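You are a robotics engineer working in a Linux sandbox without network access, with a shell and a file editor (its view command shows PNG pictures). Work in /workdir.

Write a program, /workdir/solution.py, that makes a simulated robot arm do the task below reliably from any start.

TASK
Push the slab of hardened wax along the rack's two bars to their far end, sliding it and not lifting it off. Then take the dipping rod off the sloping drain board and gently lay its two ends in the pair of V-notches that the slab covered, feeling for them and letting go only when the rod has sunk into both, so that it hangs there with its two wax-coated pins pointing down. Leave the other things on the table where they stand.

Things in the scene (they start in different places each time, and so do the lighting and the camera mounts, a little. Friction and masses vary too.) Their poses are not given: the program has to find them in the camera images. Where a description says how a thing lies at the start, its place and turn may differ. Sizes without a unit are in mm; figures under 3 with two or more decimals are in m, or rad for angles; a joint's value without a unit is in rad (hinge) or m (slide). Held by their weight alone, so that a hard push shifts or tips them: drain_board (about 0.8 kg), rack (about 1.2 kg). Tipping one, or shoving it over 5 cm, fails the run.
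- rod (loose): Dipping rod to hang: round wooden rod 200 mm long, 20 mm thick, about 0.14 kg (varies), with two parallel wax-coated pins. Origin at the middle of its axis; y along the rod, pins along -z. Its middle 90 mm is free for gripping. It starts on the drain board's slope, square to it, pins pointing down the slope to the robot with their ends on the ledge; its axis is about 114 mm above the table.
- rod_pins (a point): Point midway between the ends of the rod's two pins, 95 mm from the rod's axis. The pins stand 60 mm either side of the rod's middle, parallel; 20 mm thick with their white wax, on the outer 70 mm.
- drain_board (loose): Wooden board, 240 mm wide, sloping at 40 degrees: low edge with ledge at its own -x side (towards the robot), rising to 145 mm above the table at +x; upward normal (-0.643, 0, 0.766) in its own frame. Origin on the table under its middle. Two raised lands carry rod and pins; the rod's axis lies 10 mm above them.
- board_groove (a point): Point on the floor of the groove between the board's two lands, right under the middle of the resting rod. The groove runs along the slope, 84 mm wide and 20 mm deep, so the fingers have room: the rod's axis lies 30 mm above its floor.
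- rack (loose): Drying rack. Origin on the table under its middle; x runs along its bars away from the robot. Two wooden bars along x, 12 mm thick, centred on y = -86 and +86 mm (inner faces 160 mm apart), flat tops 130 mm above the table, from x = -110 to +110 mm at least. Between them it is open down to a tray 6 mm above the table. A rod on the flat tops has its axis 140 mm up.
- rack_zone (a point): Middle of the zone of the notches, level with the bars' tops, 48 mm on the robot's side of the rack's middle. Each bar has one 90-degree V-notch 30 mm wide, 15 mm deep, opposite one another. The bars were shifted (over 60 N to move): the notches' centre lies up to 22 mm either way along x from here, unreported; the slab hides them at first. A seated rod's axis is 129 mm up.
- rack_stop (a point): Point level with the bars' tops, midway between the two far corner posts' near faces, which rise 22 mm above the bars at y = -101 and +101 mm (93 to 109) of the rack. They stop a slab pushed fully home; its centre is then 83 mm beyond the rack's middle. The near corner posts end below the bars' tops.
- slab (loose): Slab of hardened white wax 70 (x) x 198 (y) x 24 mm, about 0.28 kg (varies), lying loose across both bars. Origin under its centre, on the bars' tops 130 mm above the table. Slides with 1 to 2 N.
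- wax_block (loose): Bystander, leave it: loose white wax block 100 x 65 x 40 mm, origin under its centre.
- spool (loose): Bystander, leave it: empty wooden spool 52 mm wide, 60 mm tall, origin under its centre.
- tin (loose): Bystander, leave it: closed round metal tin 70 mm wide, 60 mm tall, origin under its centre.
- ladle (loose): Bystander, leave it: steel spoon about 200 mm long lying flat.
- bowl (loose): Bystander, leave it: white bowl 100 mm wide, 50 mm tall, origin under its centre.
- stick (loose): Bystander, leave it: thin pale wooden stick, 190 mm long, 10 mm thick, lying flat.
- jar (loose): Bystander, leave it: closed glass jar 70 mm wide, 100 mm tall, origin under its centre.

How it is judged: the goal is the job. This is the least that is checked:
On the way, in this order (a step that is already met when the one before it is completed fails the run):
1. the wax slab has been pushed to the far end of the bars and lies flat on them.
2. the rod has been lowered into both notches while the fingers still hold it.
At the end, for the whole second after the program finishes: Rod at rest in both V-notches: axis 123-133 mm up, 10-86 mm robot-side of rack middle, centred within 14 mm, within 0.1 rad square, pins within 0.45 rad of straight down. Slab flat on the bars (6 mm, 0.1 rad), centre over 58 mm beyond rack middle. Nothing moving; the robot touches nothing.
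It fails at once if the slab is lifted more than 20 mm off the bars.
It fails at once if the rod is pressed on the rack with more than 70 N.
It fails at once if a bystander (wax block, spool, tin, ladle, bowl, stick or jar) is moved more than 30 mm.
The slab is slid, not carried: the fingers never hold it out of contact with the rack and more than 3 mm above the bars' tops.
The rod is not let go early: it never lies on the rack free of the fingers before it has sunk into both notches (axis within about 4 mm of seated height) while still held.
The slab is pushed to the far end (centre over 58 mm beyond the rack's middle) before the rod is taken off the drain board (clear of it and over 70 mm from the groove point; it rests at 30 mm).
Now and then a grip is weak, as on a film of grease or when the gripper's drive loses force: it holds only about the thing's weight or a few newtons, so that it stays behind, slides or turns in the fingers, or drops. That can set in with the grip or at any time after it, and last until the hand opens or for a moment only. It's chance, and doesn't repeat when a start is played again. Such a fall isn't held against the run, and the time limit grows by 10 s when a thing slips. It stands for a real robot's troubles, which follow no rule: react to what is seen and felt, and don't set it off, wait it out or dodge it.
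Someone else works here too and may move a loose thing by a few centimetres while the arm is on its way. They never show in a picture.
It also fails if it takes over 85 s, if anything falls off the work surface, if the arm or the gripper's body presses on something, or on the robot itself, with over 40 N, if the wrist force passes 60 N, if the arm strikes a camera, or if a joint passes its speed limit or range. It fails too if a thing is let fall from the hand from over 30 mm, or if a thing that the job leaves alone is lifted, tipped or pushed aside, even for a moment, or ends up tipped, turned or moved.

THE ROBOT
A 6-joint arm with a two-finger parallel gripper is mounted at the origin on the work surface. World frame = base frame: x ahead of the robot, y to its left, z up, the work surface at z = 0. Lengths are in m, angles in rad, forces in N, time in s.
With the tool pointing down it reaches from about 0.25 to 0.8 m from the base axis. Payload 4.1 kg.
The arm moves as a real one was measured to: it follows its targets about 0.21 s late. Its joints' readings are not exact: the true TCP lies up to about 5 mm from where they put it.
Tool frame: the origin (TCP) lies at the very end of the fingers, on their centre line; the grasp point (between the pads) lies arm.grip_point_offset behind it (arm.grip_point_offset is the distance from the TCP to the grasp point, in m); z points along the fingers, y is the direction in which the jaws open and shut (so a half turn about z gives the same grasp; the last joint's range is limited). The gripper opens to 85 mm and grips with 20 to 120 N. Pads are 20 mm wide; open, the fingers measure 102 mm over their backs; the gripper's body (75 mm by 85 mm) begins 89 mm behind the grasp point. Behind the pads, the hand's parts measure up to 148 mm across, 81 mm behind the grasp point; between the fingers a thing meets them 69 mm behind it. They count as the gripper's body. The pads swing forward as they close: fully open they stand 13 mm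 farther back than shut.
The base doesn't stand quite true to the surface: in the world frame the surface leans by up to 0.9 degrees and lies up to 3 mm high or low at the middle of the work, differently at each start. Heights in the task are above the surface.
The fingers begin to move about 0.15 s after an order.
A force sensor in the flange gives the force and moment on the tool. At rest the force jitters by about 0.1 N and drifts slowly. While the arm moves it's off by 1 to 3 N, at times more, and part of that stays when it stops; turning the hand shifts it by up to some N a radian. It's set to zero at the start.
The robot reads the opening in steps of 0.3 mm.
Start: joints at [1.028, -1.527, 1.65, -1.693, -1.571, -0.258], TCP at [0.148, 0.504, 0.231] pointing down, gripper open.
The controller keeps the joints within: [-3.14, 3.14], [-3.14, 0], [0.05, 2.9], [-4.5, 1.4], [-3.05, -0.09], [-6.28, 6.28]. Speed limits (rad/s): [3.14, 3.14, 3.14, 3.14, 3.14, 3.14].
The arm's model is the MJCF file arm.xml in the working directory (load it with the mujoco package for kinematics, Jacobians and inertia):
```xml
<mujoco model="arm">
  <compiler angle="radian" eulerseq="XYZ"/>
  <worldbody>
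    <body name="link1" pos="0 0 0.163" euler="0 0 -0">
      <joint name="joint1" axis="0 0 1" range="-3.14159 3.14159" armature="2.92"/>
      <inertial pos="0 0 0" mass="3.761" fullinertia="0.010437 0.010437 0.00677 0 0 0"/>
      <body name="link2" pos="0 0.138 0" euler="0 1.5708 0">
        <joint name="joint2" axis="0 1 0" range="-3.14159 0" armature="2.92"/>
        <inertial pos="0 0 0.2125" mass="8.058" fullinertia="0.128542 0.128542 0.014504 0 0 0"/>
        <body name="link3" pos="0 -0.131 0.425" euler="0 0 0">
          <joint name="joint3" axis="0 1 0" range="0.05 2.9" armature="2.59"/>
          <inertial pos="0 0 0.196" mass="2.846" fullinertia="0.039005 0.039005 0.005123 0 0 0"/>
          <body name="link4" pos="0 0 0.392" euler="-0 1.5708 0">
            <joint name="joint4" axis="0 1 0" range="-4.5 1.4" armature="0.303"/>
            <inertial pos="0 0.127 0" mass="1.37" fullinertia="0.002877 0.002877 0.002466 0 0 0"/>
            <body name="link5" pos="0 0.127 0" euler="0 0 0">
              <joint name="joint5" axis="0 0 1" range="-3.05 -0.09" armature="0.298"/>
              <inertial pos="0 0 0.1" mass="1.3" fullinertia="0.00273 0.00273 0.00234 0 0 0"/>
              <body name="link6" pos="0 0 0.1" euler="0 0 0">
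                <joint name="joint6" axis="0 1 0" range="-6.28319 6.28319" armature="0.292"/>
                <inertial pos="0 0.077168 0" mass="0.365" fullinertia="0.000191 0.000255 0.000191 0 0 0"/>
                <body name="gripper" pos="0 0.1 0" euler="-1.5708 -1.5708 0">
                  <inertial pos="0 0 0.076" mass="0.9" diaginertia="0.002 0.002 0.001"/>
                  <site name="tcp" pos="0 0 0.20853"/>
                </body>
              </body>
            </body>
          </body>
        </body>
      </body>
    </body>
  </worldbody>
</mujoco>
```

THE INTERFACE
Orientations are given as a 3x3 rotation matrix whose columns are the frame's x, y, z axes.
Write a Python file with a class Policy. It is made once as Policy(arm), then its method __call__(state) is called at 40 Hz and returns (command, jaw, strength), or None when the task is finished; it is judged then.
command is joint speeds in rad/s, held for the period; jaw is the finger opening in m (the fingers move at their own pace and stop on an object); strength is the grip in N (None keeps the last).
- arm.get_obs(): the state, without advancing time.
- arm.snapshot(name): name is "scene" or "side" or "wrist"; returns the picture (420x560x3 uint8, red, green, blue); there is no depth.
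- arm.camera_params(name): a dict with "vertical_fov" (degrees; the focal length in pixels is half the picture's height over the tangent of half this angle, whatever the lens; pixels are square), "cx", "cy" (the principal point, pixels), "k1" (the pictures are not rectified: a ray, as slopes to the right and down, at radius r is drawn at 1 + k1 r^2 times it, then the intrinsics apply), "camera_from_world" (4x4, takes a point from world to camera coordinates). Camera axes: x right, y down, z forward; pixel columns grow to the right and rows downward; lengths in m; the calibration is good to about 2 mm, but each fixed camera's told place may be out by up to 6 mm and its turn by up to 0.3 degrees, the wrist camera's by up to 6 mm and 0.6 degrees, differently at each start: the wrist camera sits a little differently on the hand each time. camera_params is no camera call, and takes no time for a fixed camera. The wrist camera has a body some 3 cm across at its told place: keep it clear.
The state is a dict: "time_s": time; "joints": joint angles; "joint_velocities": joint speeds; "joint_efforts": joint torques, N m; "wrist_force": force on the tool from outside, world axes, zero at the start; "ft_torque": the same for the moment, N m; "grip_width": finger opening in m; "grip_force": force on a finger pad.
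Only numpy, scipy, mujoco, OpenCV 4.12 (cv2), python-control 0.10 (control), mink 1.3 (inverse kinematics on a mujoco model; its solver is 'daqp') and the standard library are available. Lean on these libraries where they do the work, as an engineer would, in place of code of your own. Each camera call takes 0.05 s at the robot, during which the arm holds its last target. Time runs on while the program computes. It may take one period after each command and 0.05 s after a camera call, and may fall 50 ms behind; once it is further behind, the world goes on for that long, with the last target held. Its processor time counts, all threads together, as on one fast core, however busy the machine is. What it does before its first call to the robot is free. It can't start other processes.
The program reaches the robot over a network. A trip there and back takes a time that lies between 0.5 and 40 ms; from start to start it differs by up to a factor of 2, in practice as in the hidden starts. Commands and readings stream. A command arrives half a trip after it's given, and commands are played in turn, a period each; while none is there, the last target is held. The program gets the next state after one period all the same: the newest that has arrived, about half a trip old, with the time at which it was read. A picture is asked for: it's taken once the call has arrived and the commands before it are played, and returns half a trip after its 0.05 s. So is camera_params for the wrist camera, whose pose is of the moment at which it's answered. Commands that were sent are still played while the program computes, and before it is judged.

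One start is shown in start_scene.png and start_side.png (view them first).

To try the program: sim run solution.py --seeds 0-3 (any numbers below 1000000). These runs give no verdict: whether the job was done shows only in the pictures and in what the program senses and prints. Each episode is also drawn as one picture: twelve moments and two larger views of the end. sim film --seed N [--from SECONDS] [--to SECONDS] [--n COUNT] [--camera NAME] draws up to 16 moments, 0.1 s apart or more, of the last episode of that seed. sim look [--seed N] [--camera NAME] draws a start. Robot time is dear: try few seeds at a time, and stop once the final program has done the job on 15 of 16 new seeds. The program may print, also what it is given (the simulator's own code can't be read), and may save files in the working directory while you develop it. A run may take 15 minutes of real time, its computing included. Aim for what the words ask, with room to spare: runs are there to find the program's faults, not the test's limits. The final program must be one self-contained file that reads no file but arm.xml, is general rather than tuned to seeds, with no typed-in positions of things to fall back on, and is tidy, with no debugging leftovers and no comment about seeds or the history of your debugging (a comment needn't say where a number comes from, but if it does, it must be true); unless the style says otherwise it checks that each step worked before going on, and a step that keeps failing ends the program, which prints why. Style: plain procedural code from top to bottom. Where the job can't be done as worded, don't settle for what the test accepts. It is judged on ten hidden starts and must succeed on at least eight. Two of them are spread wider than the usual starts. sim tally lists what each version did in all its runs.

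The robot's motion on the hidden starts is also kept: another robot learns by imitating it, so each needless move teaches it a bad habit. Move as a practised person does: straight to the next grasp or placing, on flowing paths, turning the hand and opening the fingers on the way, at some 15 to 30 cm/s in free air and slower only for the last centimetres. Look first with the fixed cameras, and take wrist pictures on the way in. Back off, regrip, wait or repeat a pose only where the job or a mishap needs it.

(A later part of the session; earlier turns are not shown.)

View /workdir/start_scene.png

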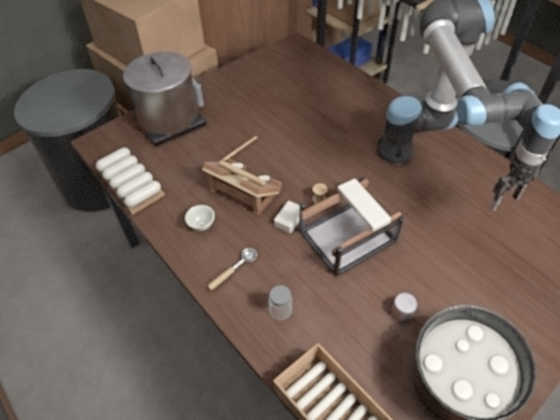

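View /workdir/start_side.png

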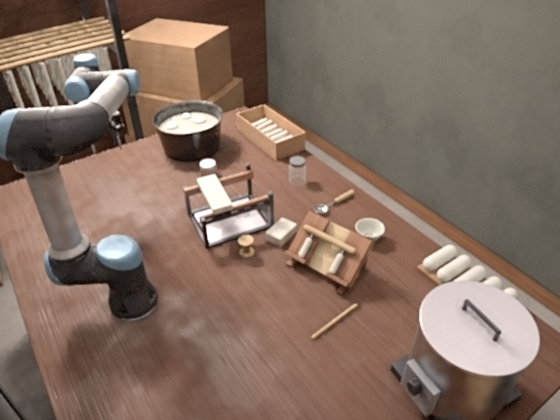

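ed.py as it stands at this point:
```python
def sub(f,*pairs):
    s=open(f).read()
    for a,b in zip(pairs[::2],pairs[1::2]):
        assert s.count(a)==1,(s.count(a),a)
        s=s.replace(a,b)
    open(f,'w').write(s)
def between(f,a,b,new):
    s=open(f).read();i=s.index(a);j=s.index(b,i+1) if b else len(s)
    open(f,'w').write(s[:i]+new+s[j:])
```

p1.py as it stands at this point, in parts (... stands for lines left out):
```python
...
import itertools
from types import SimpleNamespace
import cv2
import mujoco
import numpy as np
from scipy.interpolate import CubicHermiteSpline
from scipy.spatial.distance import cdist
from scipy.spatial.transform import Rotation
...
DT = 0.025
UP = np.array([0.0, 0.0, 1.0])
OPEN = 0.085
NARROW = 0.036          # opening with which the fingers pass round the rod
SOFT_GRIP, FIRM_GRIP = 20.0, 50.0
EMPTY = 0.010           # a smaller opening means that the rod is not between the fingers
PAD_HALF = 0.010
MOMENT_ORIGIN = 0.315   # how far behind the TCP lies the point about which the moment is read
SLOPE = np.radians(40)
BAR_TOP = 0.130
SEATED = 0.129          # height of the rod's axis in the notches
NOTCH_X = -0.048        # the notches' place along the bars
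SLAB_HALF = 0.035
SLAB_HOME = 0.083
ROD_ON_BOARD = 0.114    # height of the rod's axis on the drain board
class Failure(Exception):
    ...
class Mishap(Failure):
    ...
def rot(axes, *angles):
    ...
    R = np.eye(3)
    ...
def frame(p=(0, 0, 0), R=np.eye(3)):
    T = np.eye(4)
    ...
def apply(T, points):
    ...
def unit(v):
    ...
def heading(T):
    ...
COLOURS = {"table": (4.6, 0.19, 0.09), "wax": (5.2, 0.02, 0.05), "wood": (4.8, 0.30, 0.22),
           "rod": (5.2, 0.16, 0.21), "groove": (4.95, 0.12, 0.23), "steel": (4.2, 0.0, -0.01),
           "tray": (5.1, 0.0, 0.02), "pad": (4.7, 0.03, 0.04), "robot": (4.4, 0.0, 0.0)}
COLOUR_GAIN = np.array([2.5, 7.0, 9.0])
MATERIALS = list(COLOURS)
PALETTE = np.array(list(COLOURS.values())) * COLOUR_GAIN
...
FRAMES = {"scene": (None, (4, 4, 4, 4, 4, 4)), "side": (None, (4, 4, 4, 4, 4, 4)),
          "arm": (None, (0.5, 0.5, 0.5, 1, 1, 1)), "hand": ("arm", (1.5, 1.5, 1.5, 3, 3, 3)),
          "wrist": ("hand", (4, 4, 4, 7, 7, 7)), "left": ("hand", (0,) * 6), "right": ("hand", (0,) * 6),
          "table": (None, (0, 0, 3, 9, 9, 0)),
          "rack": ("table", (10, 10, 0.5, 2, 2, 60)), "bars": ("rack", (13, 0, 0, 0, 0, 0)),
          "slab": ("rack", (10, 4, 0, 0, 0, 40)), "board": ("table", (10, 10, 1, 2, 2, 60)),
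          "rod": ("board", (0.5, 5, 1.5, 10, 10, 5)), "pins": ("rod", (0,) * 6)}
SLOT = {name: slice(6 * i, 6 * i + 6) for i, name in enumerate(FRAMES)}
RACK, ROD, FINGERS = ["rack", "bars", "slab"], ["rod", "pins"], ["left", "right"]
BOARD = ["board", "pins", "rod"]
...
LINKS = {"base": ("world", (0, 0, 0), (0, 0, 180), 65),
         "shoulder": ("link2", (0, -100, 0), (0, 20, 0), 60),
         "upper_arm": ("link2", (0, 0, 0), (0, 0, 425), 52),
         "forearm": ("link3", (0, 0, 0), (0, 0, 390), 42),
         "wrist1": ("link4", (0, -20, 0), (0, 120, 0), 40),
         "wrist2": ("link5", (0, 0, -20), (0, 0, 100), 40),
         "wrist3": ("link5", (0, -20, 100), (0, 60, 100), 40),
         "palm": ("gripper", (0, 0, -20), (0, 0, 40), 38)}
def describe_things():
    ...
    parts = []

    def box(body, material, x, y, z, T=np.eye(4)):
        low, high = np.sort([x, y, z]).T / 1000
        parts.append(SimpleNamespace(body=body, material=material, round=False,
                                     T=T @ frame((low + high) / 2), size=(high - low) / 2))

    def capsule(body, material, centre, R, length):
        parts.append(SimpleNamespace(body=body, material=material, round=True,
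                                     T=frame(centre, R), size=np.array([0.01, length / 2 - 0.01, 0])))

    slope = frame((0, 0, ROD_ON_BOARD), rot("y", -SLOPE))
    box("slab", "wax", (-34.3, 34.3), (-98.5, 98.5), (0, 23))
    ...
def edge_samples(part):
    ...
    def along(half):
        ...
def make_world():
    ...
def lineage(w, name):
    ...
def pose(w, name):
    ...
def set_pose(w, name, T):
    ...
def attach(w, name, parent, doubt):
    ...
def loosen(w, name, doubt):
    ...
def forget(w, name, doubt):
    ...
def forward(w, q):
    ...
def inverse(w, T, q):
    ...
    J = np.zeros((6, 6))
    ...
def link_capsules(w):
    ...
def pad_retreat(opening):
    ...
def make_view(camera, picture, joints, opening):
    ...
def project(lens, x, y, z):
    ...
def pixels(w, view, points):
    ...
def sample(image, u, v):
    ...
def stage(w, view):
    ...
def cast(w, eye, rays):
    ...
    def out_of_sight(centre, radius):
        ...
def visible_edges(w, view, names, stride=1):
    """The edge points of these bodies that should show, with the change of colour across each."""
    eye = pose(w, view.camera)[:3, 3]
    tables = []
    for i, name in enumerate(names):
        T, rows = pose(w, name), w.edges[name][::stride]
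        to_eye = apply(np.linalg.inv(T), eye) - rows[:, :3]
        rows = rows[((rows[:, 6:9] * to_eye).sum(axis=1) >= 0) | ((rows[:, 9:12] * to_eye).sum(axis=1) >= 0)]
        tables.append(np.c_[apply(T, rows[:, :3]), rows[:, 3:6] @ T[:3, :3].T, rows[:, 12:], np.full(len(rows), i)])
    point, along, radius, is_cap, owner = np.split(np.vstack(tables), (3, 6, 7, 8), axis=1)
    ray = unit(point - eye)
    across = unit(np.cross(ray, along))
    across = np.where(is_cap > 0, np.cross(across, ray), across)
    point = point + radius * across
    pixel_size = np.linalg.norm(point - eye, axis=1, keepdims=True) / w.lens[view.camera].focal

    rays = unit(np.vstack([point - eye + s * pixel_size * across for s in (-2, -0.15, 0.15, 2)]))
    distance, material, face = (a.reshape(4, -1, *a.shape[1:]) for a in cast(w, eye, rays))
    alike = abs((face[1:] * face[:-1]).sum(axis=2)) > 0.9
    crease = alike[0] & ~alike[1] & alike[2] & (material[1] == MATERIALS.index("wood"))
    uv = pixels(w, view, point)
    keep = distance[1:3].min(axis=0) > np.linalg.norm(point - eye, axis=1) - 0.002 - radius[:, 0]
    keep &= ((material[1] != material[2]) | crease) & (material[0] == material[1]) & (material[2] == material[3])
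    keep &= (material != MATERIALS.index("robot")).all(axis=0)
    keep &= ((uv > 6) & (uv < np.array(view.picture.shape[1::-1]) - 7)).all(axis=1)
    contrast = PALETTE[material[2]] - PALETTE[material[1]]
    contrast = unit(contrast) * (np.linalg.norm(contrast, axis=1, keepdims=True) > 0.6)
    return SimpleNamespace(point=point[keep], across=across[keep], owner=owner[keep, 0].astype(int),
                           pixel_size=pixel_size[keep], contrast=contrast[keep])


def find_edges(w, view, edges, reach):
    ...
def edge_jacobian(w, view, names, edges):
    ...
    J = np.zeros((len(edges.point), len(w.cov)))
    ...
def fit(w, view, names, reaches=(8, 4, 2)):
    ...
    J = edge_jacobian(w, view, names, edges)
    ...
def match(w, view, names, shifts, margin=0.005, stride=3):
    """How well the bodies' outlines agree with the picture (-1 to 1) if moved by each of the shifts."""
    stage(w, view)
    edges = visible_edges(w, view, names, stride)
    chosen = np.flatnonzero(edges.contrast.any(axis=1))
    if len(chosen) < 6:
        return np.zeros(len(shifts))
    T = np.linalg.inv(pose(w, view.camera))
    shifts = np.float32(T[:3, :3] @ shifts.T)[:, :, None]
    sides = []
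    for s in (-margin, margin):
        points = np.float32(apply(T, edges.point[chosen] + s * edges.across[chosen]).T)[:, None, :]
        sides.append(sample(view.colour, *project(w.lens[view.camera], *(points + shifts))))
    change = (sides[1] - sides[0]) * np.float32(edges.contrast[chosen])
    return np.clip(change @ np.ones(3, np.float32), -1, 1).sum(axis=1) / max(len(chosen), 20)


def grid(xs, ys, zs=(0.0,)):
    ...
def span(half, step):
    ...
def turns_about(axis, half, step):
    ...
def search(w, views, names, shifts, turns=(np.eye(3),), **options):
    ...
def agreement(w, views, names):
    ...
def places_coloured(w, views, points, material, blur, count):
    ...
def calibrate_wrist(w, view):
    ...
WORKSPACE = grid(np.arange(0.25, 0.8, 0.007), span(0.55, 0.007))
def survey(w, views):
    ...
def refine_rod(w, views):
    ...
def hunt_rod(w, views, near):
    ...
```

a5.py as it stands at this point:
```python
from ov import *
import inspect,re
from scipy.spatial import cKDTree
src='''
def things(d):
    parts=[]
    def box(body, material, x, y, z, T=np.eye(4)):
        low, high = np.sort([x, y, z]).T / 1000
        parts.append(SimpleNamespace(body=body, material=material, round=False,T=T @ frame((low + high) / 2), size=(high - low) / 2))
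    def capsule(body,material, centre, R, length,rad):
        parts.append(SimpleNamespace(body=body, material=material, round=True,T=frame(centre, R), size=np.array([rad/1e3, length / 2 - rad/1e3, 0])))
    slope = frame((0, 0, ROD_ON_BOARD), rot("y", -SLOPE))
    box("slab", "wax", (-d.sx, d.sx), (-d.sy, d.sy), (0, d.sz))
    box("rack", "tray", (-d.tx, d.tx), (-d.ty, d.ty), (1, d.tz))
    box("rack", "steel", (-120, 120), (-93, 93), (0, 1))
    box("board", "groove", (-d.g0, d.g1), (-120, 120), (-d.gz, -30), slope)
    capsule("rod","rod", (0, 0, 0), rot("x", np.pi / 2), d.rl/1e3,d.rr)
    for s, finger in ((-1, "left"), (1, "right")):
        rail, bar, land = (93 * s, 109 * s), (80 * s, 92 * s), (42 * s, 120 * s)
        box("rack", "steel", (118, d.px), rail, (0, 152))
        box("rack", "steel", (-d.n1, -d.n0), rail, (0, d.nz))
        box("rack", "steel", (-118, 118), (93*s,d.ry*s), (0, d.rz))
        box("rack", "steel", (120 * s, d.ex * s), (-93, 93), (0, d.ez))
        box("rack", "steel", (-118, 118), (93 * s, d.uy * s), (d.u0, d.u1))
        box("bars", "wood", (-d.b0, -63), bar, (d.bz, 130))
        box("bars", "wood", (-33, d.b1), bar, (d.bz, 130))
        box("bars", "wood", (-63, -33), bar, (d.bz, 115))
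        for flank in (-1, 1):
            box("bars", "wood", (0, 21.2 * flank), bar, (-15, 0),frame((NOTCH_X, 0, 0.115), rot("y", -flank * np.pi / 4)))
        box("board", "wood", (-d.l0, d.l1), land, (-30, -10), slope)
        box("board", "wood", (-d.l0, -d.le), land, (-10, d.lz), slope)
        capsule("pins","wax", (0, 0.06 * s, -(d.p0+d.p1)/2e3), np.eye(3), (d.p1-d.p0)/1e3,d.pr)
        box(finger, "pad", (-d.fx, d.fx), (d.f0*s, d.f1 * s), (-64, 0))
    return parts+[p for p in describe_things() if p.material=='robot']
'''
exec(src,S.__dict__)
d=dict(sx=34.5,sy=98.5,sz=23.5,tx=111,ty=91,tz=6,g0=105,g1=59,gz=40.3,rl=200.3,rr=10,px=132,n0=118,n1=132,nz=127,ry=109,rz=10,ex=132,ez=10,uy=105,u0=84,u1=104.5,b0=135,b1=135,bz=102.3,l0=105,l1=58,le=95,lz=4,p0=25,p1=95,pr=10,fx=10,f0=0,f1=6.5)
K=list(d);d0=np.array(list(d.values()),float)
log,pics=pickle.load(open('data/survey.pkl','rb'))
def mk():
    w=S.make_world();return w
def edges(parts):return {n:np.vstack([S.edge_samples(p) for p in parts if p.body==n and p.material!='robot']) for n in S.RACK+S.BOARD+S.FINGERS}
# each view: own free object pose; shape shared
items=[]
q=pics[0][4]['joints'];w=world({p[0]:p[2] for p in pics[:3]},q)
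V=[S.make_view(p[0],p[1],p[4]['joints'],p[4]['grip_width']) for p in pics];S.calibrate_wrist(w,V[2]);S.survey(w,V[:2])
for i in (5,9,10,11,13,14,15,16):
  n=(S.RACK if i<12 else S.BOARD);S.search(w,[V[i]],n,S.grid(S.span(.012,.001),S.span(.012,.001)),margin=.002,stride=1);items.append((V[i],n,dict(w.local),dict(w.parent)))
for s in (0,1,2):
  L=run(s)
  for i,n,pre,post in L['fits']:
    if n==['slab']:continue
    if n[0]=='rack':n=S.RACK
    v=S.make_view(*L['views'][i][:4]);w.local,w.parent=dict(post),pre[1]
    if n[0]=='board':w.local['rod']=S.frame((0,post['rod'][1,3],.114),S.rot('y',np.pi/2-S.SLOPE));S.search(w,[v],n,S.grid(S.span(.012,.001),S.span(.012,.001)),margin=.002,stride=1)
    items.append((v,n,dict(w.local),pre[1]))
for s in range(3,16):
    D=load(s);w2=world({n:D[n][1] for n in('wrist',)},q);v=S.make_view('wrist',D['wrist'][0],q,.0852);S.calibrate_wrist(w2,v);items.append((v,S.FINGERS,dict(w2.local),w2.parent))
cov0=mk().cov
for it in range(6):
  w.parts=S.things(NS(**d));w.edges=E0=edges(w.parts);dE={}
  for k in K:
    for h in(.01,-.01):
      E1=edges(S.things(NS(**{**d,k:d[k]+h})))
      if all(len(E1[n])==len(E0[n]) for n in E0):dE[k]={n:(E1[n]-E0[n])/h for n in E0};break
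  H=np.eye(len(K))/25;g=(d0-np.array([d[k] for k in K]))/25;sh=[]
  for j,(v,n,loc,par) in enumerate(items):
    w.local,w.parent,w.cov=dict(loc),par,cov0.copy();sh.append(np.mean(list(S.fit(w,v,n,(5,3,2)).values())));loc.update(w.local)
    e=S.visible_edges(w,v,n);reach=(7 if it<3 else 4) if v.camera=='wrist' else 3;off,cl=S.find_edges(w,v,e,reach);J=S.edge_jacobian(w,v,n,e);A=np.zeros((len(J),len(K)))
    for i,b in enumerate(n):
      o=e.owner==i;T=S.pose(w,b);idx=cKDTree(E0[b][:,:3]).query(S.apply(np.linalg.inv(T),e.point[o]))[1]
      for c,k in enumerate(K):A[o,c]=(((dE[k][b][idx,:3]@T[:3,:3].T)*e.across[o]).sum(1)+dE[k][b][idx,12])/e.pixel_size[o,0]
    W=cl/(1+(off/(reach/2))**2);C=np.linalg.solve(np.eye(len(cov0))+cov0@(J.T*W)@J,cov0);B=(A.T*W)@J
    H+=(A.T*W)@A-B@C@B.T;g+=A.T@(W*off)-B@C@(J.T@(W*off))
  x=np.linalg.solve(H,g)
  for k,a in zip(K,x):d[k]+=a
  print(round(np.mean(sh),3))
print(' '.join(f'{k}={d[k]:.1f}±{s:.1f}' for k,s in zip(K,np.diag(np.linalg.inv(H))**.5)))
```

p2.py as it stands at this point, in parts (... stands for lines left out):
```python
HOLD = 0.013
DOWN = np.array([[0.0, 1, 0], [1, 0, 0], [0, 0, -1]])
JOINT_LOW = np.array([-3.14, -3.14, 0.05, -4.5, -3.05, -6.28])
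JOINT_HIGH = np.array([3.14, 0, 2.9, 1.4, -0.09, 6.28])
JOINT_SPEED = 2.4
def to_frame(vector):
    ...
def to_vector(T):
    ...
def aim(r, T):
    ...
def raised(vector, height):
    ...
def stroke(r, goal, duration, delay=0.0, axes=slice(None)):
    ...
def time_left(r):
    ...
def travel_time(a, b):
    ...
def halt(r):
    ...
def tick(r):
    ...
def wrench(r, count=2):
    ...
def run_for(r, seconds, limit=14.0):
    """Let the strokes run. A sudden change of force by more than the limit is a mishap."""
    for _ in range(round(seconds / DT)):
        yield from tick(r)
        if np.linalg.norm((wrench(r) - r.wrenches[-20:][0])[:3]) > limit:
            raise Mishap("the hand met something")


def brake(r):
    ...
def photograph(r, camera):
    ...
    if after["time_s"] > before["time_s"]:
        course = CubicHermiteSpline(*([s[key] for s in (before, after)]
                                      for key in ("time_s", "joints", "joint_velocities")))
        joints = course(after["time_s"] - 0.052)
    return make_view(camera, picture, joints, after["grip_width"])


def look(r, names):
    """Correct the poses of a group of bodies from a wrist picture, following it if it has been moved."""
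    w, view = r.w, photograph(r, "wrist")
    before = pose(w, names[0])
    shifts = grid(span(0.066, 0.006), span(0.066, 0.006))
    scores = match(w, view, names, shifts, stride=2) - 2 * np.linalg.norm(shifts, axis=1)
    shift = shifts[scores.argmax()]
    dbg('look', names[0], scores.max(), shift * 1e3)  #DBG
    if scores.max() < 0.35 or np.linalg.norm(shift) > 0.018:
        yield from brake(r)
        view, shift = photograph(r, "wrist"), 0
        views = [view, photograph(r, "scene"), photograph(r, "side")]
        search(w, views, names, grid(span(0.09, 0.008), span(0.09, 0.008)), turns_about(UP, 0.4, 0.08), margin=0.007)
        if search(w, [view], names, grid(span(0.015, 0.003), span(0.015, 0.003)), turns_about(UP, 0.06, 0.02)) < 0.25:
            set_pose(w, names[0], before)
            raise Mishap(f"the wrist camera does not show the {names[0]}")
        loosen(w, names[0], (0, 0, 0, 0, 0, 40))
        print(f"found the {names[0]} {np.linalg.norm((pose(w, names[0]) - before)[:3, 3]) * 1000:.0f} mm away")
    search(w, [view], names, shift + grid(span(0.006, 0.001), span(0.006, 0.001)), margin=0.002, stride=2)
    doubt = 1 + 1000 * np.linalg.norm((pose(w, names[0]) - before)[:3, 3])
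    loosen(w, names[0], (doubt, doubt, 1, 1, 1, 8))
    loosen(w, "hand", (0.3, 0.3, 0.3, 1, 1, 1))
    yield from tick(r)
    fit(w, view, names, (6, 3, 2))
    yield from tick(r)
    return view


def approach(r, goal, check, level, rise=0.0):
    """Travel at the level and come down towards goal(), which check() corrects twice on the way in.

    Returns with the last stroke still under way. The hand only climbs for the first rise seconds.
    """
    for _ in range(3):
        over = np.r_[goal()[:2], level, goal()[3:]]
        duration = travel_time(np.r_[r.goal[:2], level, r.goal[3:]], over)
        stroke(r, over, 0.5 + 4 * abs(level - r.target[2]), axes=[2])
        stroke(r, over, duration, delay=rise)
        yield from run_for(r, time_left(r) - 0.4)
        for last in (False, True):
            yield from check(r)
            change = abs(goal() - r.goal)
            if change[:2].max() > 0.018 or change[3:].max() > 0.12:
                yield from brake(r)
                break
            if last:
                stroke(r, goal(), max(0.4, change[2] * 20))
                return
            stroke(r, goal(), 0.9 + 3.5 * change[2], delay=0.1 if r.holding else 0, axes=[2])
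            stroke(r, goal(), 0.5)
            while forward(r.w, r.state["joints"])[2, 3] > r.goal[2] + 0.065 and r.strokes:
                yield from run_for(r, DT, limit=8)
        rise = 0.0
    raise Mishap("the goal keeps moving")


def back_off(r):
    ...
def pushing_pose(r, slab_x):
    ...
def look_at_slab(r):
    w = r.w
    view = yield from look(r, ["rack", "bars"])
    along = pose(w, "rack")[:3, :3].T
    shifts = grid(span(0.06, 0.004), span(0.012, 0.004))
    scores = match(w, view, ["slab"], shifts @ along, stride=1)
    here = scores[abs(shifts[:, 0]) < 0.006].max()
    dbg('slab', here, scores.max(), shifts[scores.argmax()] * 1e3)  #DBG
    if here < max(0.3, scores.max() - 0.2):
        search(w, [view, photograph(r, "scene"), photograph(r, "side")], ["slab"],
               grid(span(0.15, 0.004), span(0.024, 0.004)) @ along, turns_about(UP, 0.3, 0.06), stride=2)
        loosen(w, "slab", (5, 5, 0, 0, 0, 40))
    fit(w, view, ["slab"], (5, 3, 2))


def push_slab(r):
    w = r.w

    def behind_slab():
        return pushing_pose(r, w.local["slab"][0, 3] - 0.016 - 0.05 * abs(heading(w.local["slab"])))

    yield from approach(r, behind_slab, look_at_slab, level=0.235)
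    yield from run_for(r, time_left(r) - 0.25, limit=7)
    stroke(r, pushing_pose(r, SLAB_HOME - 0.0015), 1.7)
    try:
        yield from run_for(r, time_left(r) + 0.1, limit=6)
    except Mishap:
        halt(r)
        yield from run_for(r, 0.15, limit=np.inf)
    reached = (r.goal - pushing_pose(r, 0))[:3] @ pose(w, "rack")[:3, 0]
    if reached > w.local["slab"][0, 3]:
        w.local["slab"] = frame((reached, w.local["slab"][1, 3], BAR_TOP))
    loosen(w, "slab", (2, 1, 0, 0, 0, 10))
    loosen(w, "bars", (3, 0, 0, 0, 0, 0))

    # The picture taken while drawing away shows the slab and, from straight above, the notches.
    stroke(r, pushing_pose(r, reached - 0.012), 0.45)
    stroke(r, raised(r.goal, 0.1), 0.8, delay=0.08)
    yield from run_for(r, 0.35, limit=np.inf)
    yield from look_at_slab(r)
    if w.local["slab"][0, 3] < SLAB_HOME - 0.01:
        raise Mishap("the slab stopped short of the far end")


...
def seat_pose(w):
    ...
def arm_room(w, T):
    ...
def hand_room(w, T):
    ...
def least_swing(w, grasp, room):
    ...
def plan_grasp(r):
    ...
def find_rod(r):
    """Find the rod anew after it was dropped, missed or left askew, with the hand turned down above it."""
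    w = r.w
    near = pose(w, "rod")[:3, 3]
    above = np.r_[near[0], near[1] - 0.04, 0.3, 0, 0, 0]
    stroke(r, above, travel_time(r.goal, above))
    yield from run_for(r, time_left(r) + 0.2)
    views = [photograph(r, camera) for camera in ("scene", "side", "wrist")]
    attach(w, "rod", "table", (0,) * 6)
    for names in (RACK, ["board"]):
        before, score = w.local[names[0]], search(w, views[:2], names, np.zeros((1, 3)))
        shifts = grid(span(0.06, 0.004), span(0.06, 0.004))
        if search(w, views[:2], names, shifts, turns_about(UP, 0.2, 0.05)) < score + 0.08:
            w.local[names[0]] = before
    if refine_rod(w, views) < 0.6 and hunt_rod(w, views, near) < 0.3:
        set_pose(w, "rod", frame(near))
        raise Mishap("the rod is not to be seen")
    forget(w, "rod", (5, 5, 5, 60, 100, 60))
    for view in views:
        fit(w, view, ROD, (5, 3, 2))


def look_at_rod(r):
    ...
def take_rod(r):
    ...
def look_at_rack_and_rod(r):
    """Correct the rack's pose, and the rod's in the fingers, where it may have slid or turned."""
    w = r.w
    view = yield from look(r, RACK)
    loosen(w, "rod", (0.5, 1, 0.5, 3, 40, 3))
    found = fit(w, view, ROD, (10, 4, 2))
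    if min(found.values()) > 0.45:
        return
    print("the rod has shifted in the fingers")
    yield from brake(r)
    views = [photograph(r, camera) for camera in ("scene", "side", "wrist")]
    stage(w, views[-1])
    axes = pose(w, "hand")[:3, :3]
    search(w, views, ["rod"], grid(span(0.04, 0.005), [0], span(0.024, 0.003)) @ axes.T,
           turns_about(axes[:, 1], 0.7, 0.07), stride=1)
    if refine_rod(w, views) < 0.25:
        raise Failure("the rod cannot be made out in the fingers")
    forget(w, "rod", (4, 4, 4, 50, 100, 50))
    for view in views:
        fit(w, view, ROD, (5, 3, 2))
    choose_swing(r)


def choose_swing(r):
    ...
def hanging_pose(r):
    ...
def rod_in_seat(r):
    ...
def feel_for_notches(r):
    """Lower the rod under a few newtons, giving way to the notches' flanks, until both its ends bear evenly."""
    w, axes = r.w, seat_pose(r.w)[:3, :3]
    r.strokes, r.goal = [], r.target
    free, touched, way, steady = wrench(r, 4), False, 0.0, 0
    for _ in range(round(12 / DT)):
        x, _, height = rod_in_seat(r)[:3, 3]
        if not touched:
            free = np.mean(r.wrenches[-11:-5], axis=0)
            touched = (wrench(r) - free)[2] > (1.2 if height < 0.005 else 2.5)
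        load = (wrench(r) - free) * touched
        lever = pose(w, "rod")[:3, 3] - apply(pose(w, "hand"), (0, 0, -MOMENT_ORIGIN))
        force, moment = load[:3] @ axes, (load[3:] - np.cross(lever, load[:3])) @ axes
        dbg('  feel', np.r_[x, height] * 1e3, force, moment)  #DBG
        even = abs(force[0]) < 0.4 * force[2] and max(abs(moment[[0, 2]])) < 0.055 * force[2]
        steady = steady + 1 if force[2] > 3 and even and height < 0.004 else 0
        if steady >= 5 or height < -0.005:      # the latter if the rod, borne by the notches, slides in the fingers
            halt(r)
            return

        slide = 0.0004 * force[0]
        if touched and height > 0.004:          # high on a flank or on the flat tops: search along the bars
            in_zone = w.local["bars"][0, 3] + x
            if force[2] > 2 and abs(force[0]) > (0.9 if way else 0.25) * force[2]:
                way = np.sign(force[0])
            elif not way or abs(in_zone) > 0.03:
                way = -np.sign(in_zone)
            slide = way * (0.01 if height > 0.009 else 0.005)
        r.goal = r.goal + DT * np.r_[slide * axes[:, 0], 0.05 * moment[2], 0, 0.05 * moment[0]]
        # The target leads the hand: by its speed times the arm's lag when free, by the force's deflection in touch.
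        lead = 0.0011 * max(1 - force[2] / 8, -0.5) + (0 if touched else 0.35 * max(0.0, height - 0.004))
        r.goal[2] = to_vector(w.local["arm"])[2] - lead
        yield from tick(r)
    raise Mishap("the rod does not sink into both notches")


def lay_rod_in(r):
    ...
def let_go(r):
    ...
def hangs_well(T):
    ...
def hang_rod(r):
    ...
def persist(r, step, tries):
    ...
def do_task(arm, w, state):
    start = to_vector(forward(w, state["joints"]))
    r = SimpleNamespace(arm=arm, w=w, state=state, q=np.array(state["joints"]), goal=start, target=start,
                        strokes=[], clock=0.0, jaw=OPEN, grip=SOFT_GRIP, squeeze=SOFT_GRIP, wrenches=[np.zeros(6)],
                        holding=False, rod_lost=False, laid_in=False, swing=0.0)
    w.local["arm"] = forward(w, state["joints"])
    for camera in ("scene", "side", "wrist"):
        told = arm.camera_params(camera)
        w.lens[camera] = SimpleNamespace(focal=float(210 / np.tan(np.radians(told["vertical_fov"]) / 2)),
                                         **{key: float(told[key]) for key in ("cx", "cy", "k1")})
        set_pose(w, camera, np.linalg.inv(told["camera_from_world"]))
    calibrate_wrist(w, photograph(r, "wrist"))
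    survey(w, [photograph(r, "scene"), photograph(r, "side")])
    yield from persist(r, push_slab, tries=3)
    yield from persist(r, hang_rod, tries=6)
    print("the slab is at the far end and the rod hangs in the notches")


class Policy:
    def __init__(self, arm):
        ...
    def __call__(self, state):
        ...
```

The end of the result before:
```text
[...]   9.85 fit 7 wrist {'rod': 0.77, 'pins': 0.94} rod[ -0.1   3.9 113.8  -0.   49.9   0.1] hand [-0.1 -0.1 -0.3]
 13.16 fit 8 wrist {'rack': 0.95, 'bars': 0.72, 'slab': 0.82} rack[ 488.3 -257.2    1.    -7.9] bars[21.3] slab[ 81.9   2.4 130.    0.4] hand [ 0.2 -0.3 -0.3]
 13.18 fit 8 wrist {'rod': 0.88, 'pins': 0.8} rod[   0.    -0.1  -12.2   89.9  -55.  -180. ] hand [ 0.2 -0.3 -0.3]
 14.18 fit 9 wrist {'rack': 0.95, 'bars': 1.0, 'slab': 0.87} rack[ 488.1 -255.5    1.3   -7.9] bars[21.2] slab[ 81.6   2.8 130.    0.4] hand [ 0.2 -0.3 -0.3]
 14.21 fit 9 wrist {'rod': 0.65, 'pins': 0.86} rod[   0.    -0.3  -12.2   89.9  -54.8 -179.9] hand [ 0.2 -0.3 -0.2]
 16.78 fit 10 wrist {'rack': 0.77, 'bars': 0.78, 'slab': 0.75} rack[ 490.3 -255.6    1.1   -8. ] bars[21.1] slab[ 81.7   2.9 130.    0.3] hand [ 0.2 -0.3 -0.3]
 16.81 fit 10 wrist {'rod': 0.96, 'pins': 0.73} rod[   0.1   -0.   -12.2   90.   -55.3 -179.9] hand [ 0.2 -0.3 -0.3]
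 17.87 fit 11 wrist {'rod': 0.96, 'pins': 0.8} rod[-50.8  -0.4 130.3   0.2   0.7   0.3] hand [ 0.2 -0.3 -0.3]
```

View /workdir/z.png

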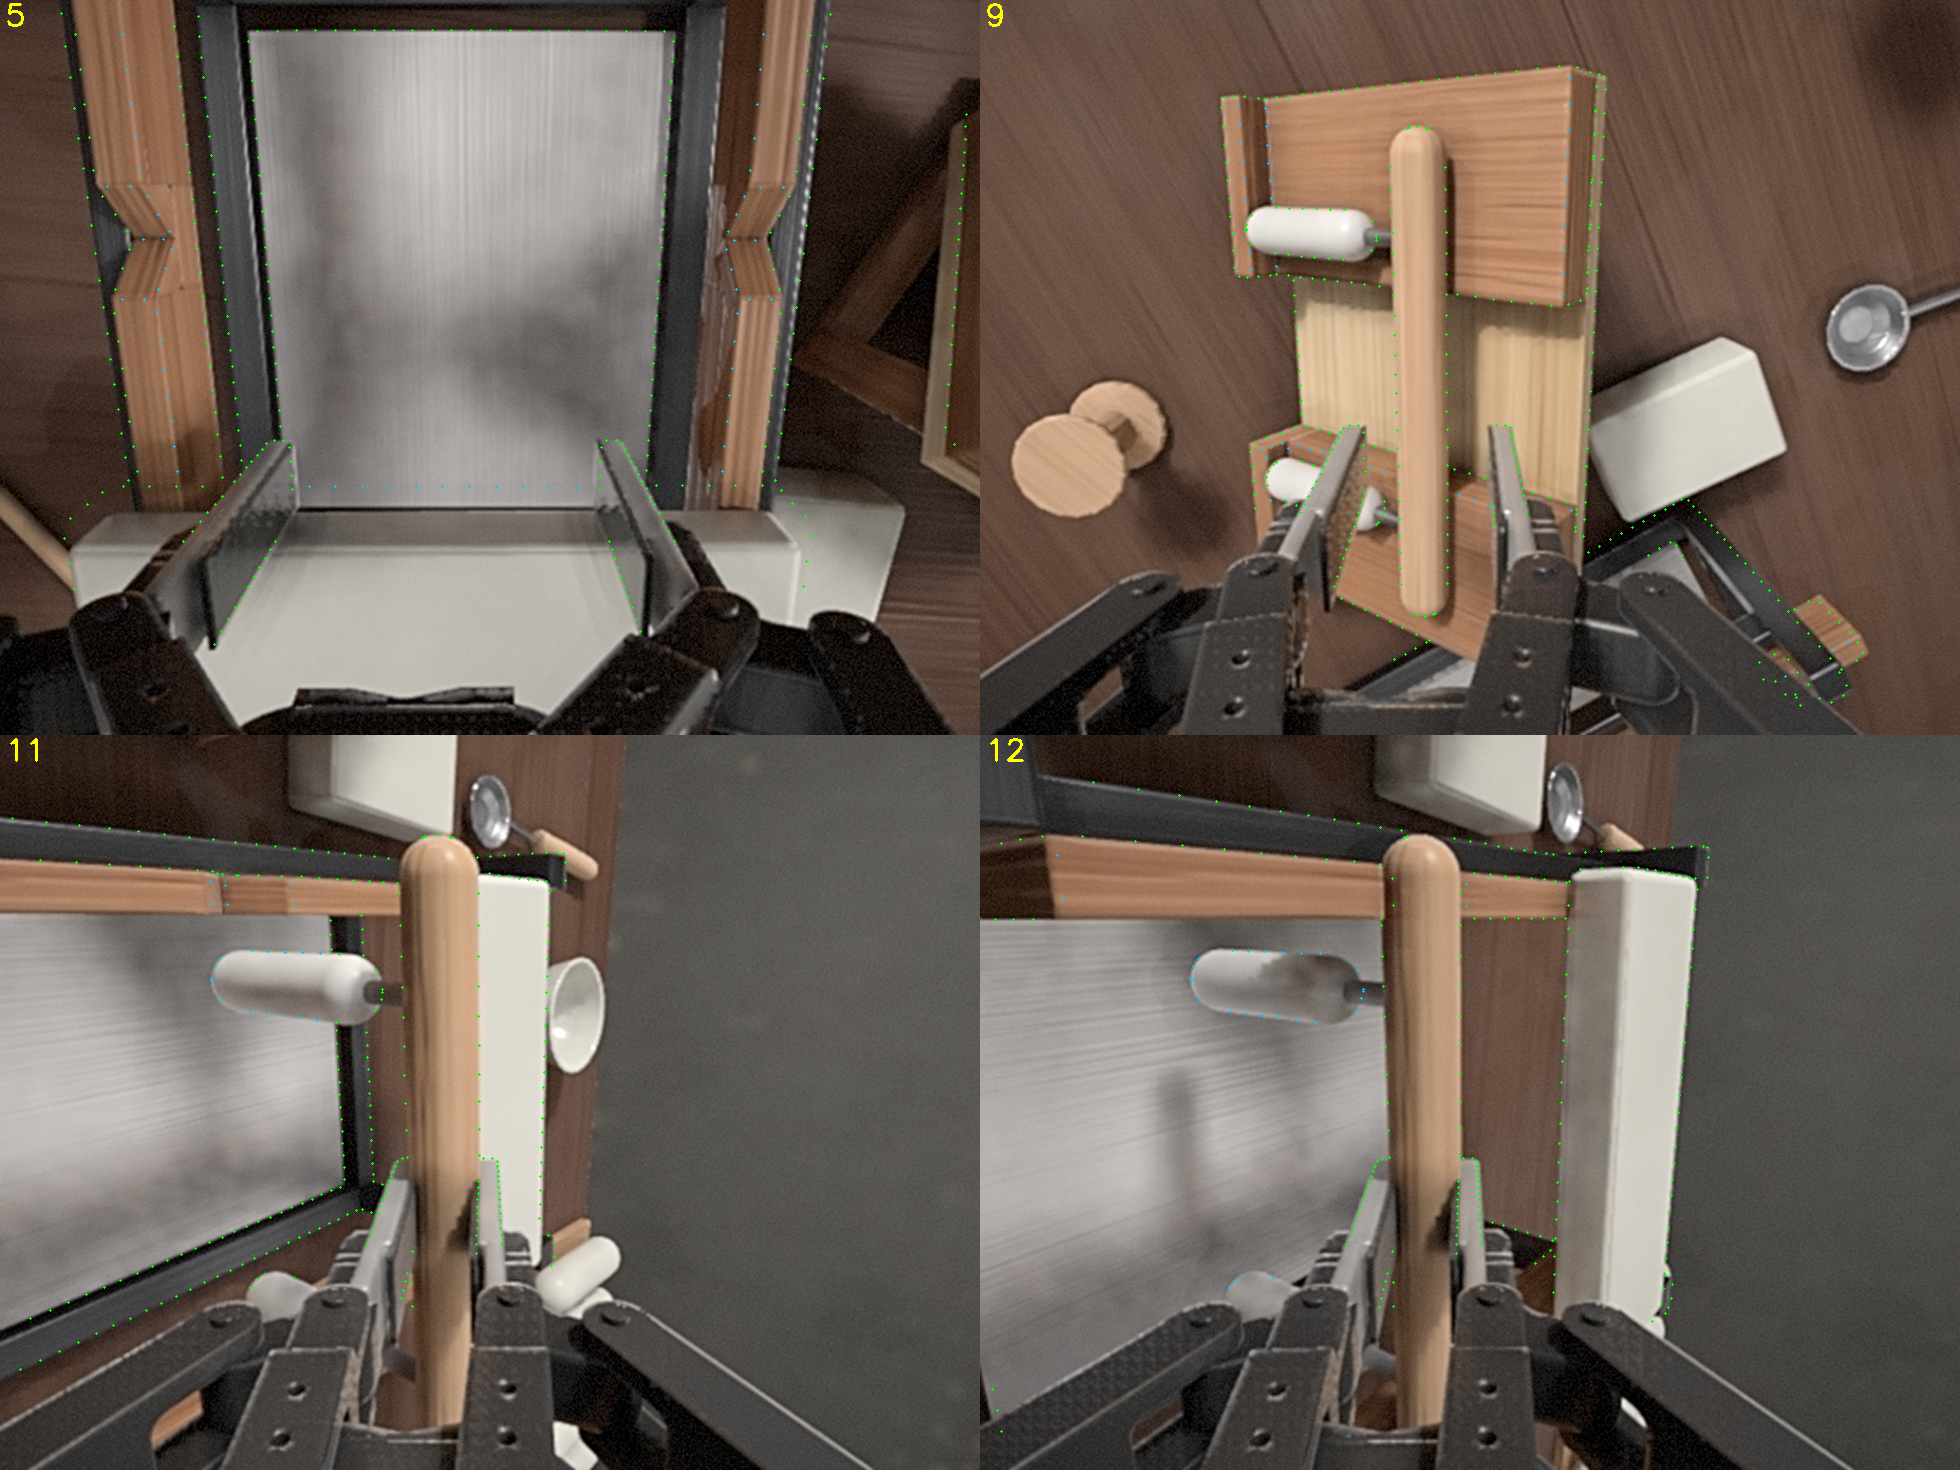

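```bash
cd /workdir; sed -i 's/for s in (0,1,2):/for s in (0,1,2,3,4,5):/; s/if n==\[.slab.\]:continue/if n[0] in("slab","rod"):continue/; s/^d=dict(.*/d=dict(sx=34.3,sy=98.5,sz=23,tx=110.3,ty=90.3,tz=6,g0=107,g1=55,gz=38,rl=200.3,rr=10,px=130,n0=118.5,n1=130,nz=128,ry=109,rz=10,ex=132,ez=10,uy=102.5,u0=102,u1=117,b0=136,b1=134,bz=100.1,l0=107,l1=55,le=95,lz=4,p0=25,p1=95,pr=10,fx=10.5,f0=1.2,f1=6.7)/' a5.py; python a5.py
cat > e8.py <<'E'
from ed import *
f='p1.py'
sub(f,'centre, R, length):','centre, R, length, radius=0.01):','np.array([0.01, length / 2 - 0.01, 0])','np.array([radius, length / 2 - radius, 0])',
'        box(finger, "pad"','        capsule("pins", "steel", (0, 0.06 * s, -0.018), np.eye(3), 0.024, 0.003)\n        box(finger, "pad"',
'pixel_size=pixel_size[keep], contrast=contrast[keep])','pixel_size=pixel_size[keep], contrast=contrast[keep],\n                           outline=(material[1] != material[2])[keep])',
'np.flatnonzero(edges.contrast.any(axis=1))','np.flatnonzero(edges.outline)',
'''    change = (sides[1] - sides[0]) * np.float32(edges.contrast[chosen])
    return np.clip(change @ np.ones(3, np.float32), -1, 1).sum''','''    change, contrast = sides[1] - sides[0], np.float32(edges.contrast[chosen])
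    change = np.where(contrast.any(axis=1), (change * contrast) @ np.ones(3, np.float32), 1.5 * abs(change[..., 0]))
    return change.clip(-1, 1).sum''',
'''change of colour across each."""''','''change of colour across each.

    The contrast is zero where the light decides which side is brighter.
    """''')
f='p2.py'
between(f,'    along = pose(w, "rack")[:3, :3].T','def push_slab','''    if fit(w, view, ["slab"])["slab"] > 0.45:
        return
    yield from brake(r)
    views = fixed_views(r)
    shifts = grid(span(0.15, 0.003), span(0.024, 0.004)) @ pose(w, "rack")[:3, :3].T
    if search(w, views, ["slab"], shifts, turns_about(UP, 0.3, 0.05), stride=2) < 0.2:
        raise Mishap("the slab is not to be seen on the bars")
    loosen(w, "slab", (5, 5, 0, 0, 0, 40))
    for view in views:
        fit(w, view, ["slab"], (3, 2, 2))


''')
sub(f,'def look(r','''def fixed_views(r):
    """Pictures from the fixed cameras, whose poses are brought into line with the rack as last seen."""
    views = [photograph(r, "scene"), photograph(r, "side")]
    for view in views:
        loosen(r.w, view.camera, (3, 3, 1, 0, 0, 0))
        fit(r.w, view, ["rack", "bars"], (4, 3, 2))
    return views


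def look(r''',
'''        loosen(w, names[0], (0, 0, 0, 0, 0, 40))
''','''        loosen(w, names[0], (0, 0, 0, 0, 0, 40))
        r.first_look = False
''','''    loosen(w, names[0], (doubt''','''    if r.first_look:        # the offset is the fixed cameras' error, common to all that they have shown
        r.first_look = False
        for name in ("scene", "side", "board"):
            set_pose(w, name, pose(w, names[0]) @ np.linalg.inv(before) @ pose(w, name))
    loosen(w, names[0], (doubt''','holding=False, rod_lost','first_look=True, holding=False, rod_lost',
'''    views = [photograph(r, camera) for camera in ("scene", "side", "wrist")]
    stage''','''    views = fixed_views(r) + [photograph(r, "wrist")]
    stage''','''            w.local[names[0]] = before
''','''            w.local[names[0]] = before
        loosen(w, names[0], (2, 2, 0, 0, 0, 15))
    for view in views:
        if view.camera != "wrist":
            loosen(w, view.camera, (3, 3, 1, 0, 0, 0))
        fit(w, view, RACK + ["board"], (5, 3, 2))
''','''        yield from run_for(r, time_left(r) - 0.4)
''','''        yield from run_for(r, rise, limit=25)
        yield from run_for(r, time_left(r) - 0.4)
''','r.wrenches[-20:][0]','np.median(r.wrenches[-40:], axis=0)')
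between(f,'        even = abs(force[0])','        if touched and height > 0.004','''        if force[2] > 3:
            # At the bottom the sideways force vanishes, or turns round as the rod meets the other flank.
            sideways = force[0] / force[2]
            crossed = height < 0.004 and (crossed or sideways * flank < 0)
            flank = np.sign(sideways) if abs(sideways) > 0.25 else flank
            both_ends = abs(moment[[0, 2]]).max() < 0.055 * force[2]
            steady = steady + 1 if height < 0.004 and both_ends and (crossed or abs(sideways) < 0.25) else 0
        if steady >= 4 or height < -0.005:      # the latter if the rod, borne by the notches, slides in the fingers
            halt(r)
            return

        slide = np.clip((0.0003 if crossed else 0.001) * force[0], -0.003, 0.003)
''')
sub(f,'free, touched, way, steady = wrench(r, 4), False, 0.0, 0','free, touched, crossed, flank, way, steady = wrench(r), False, False, 0, 0, 0',
'np.r_[slide * axes[:, 0], 0.05','np.r_[axes @ (slide, 0.0003 * force[1], 0), 0.05',
'''        lead = 0.0011 * max(1 - force[2] / 8, -0.5) + (0 if touched else 0.35 * max(0.0, height - 0.004))
''','''        lead = 0.0011 * max(1 - force[2] / 8, -0.5)
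        lead += 0.12 * abs(slide) * (slide * force[0] > 0) if touched else 0.35 * max(0.0, height - 0.004)
''')
E
python e8.py
```

```text
0.814
0.817
0.815
0.811
0.821
0.82
sx=33.9±0.1 sy=98.5±0.1 sz=22.7±0.1 tx=110.4±0.1 ty=90.4±0.1 tz=5.5±0.3 g0=106.6±0.4 g1=55.2±0.3 gz=40.0±0.2 rl=200.0±0.2 rr=10.0±0.0 px=129.6±0.2 n0=119.5±0.2 n1=128.4±0.2 nz=127.8±0.3 ry=110.0±0.2 rz=10.0±0.3 ex=132.4±0.1 ez=8.9±0.3 uy=102.4±0.1 u0=102.4±0.4 u1=116.8±0.2 b0=138.0±0.3 b1=130.9±0.8 bz=99.7±0.1 l0=107.0±0.4 l1=55.3±0.3 le=94.3±0.4 lz=3.4±0.2 p0=25.1±0.2 p1=94.8±0.2 pr=10.3±0.1 fx=11.4±0.1 f0=2.3±0.2 f1=6.7±0.2
```

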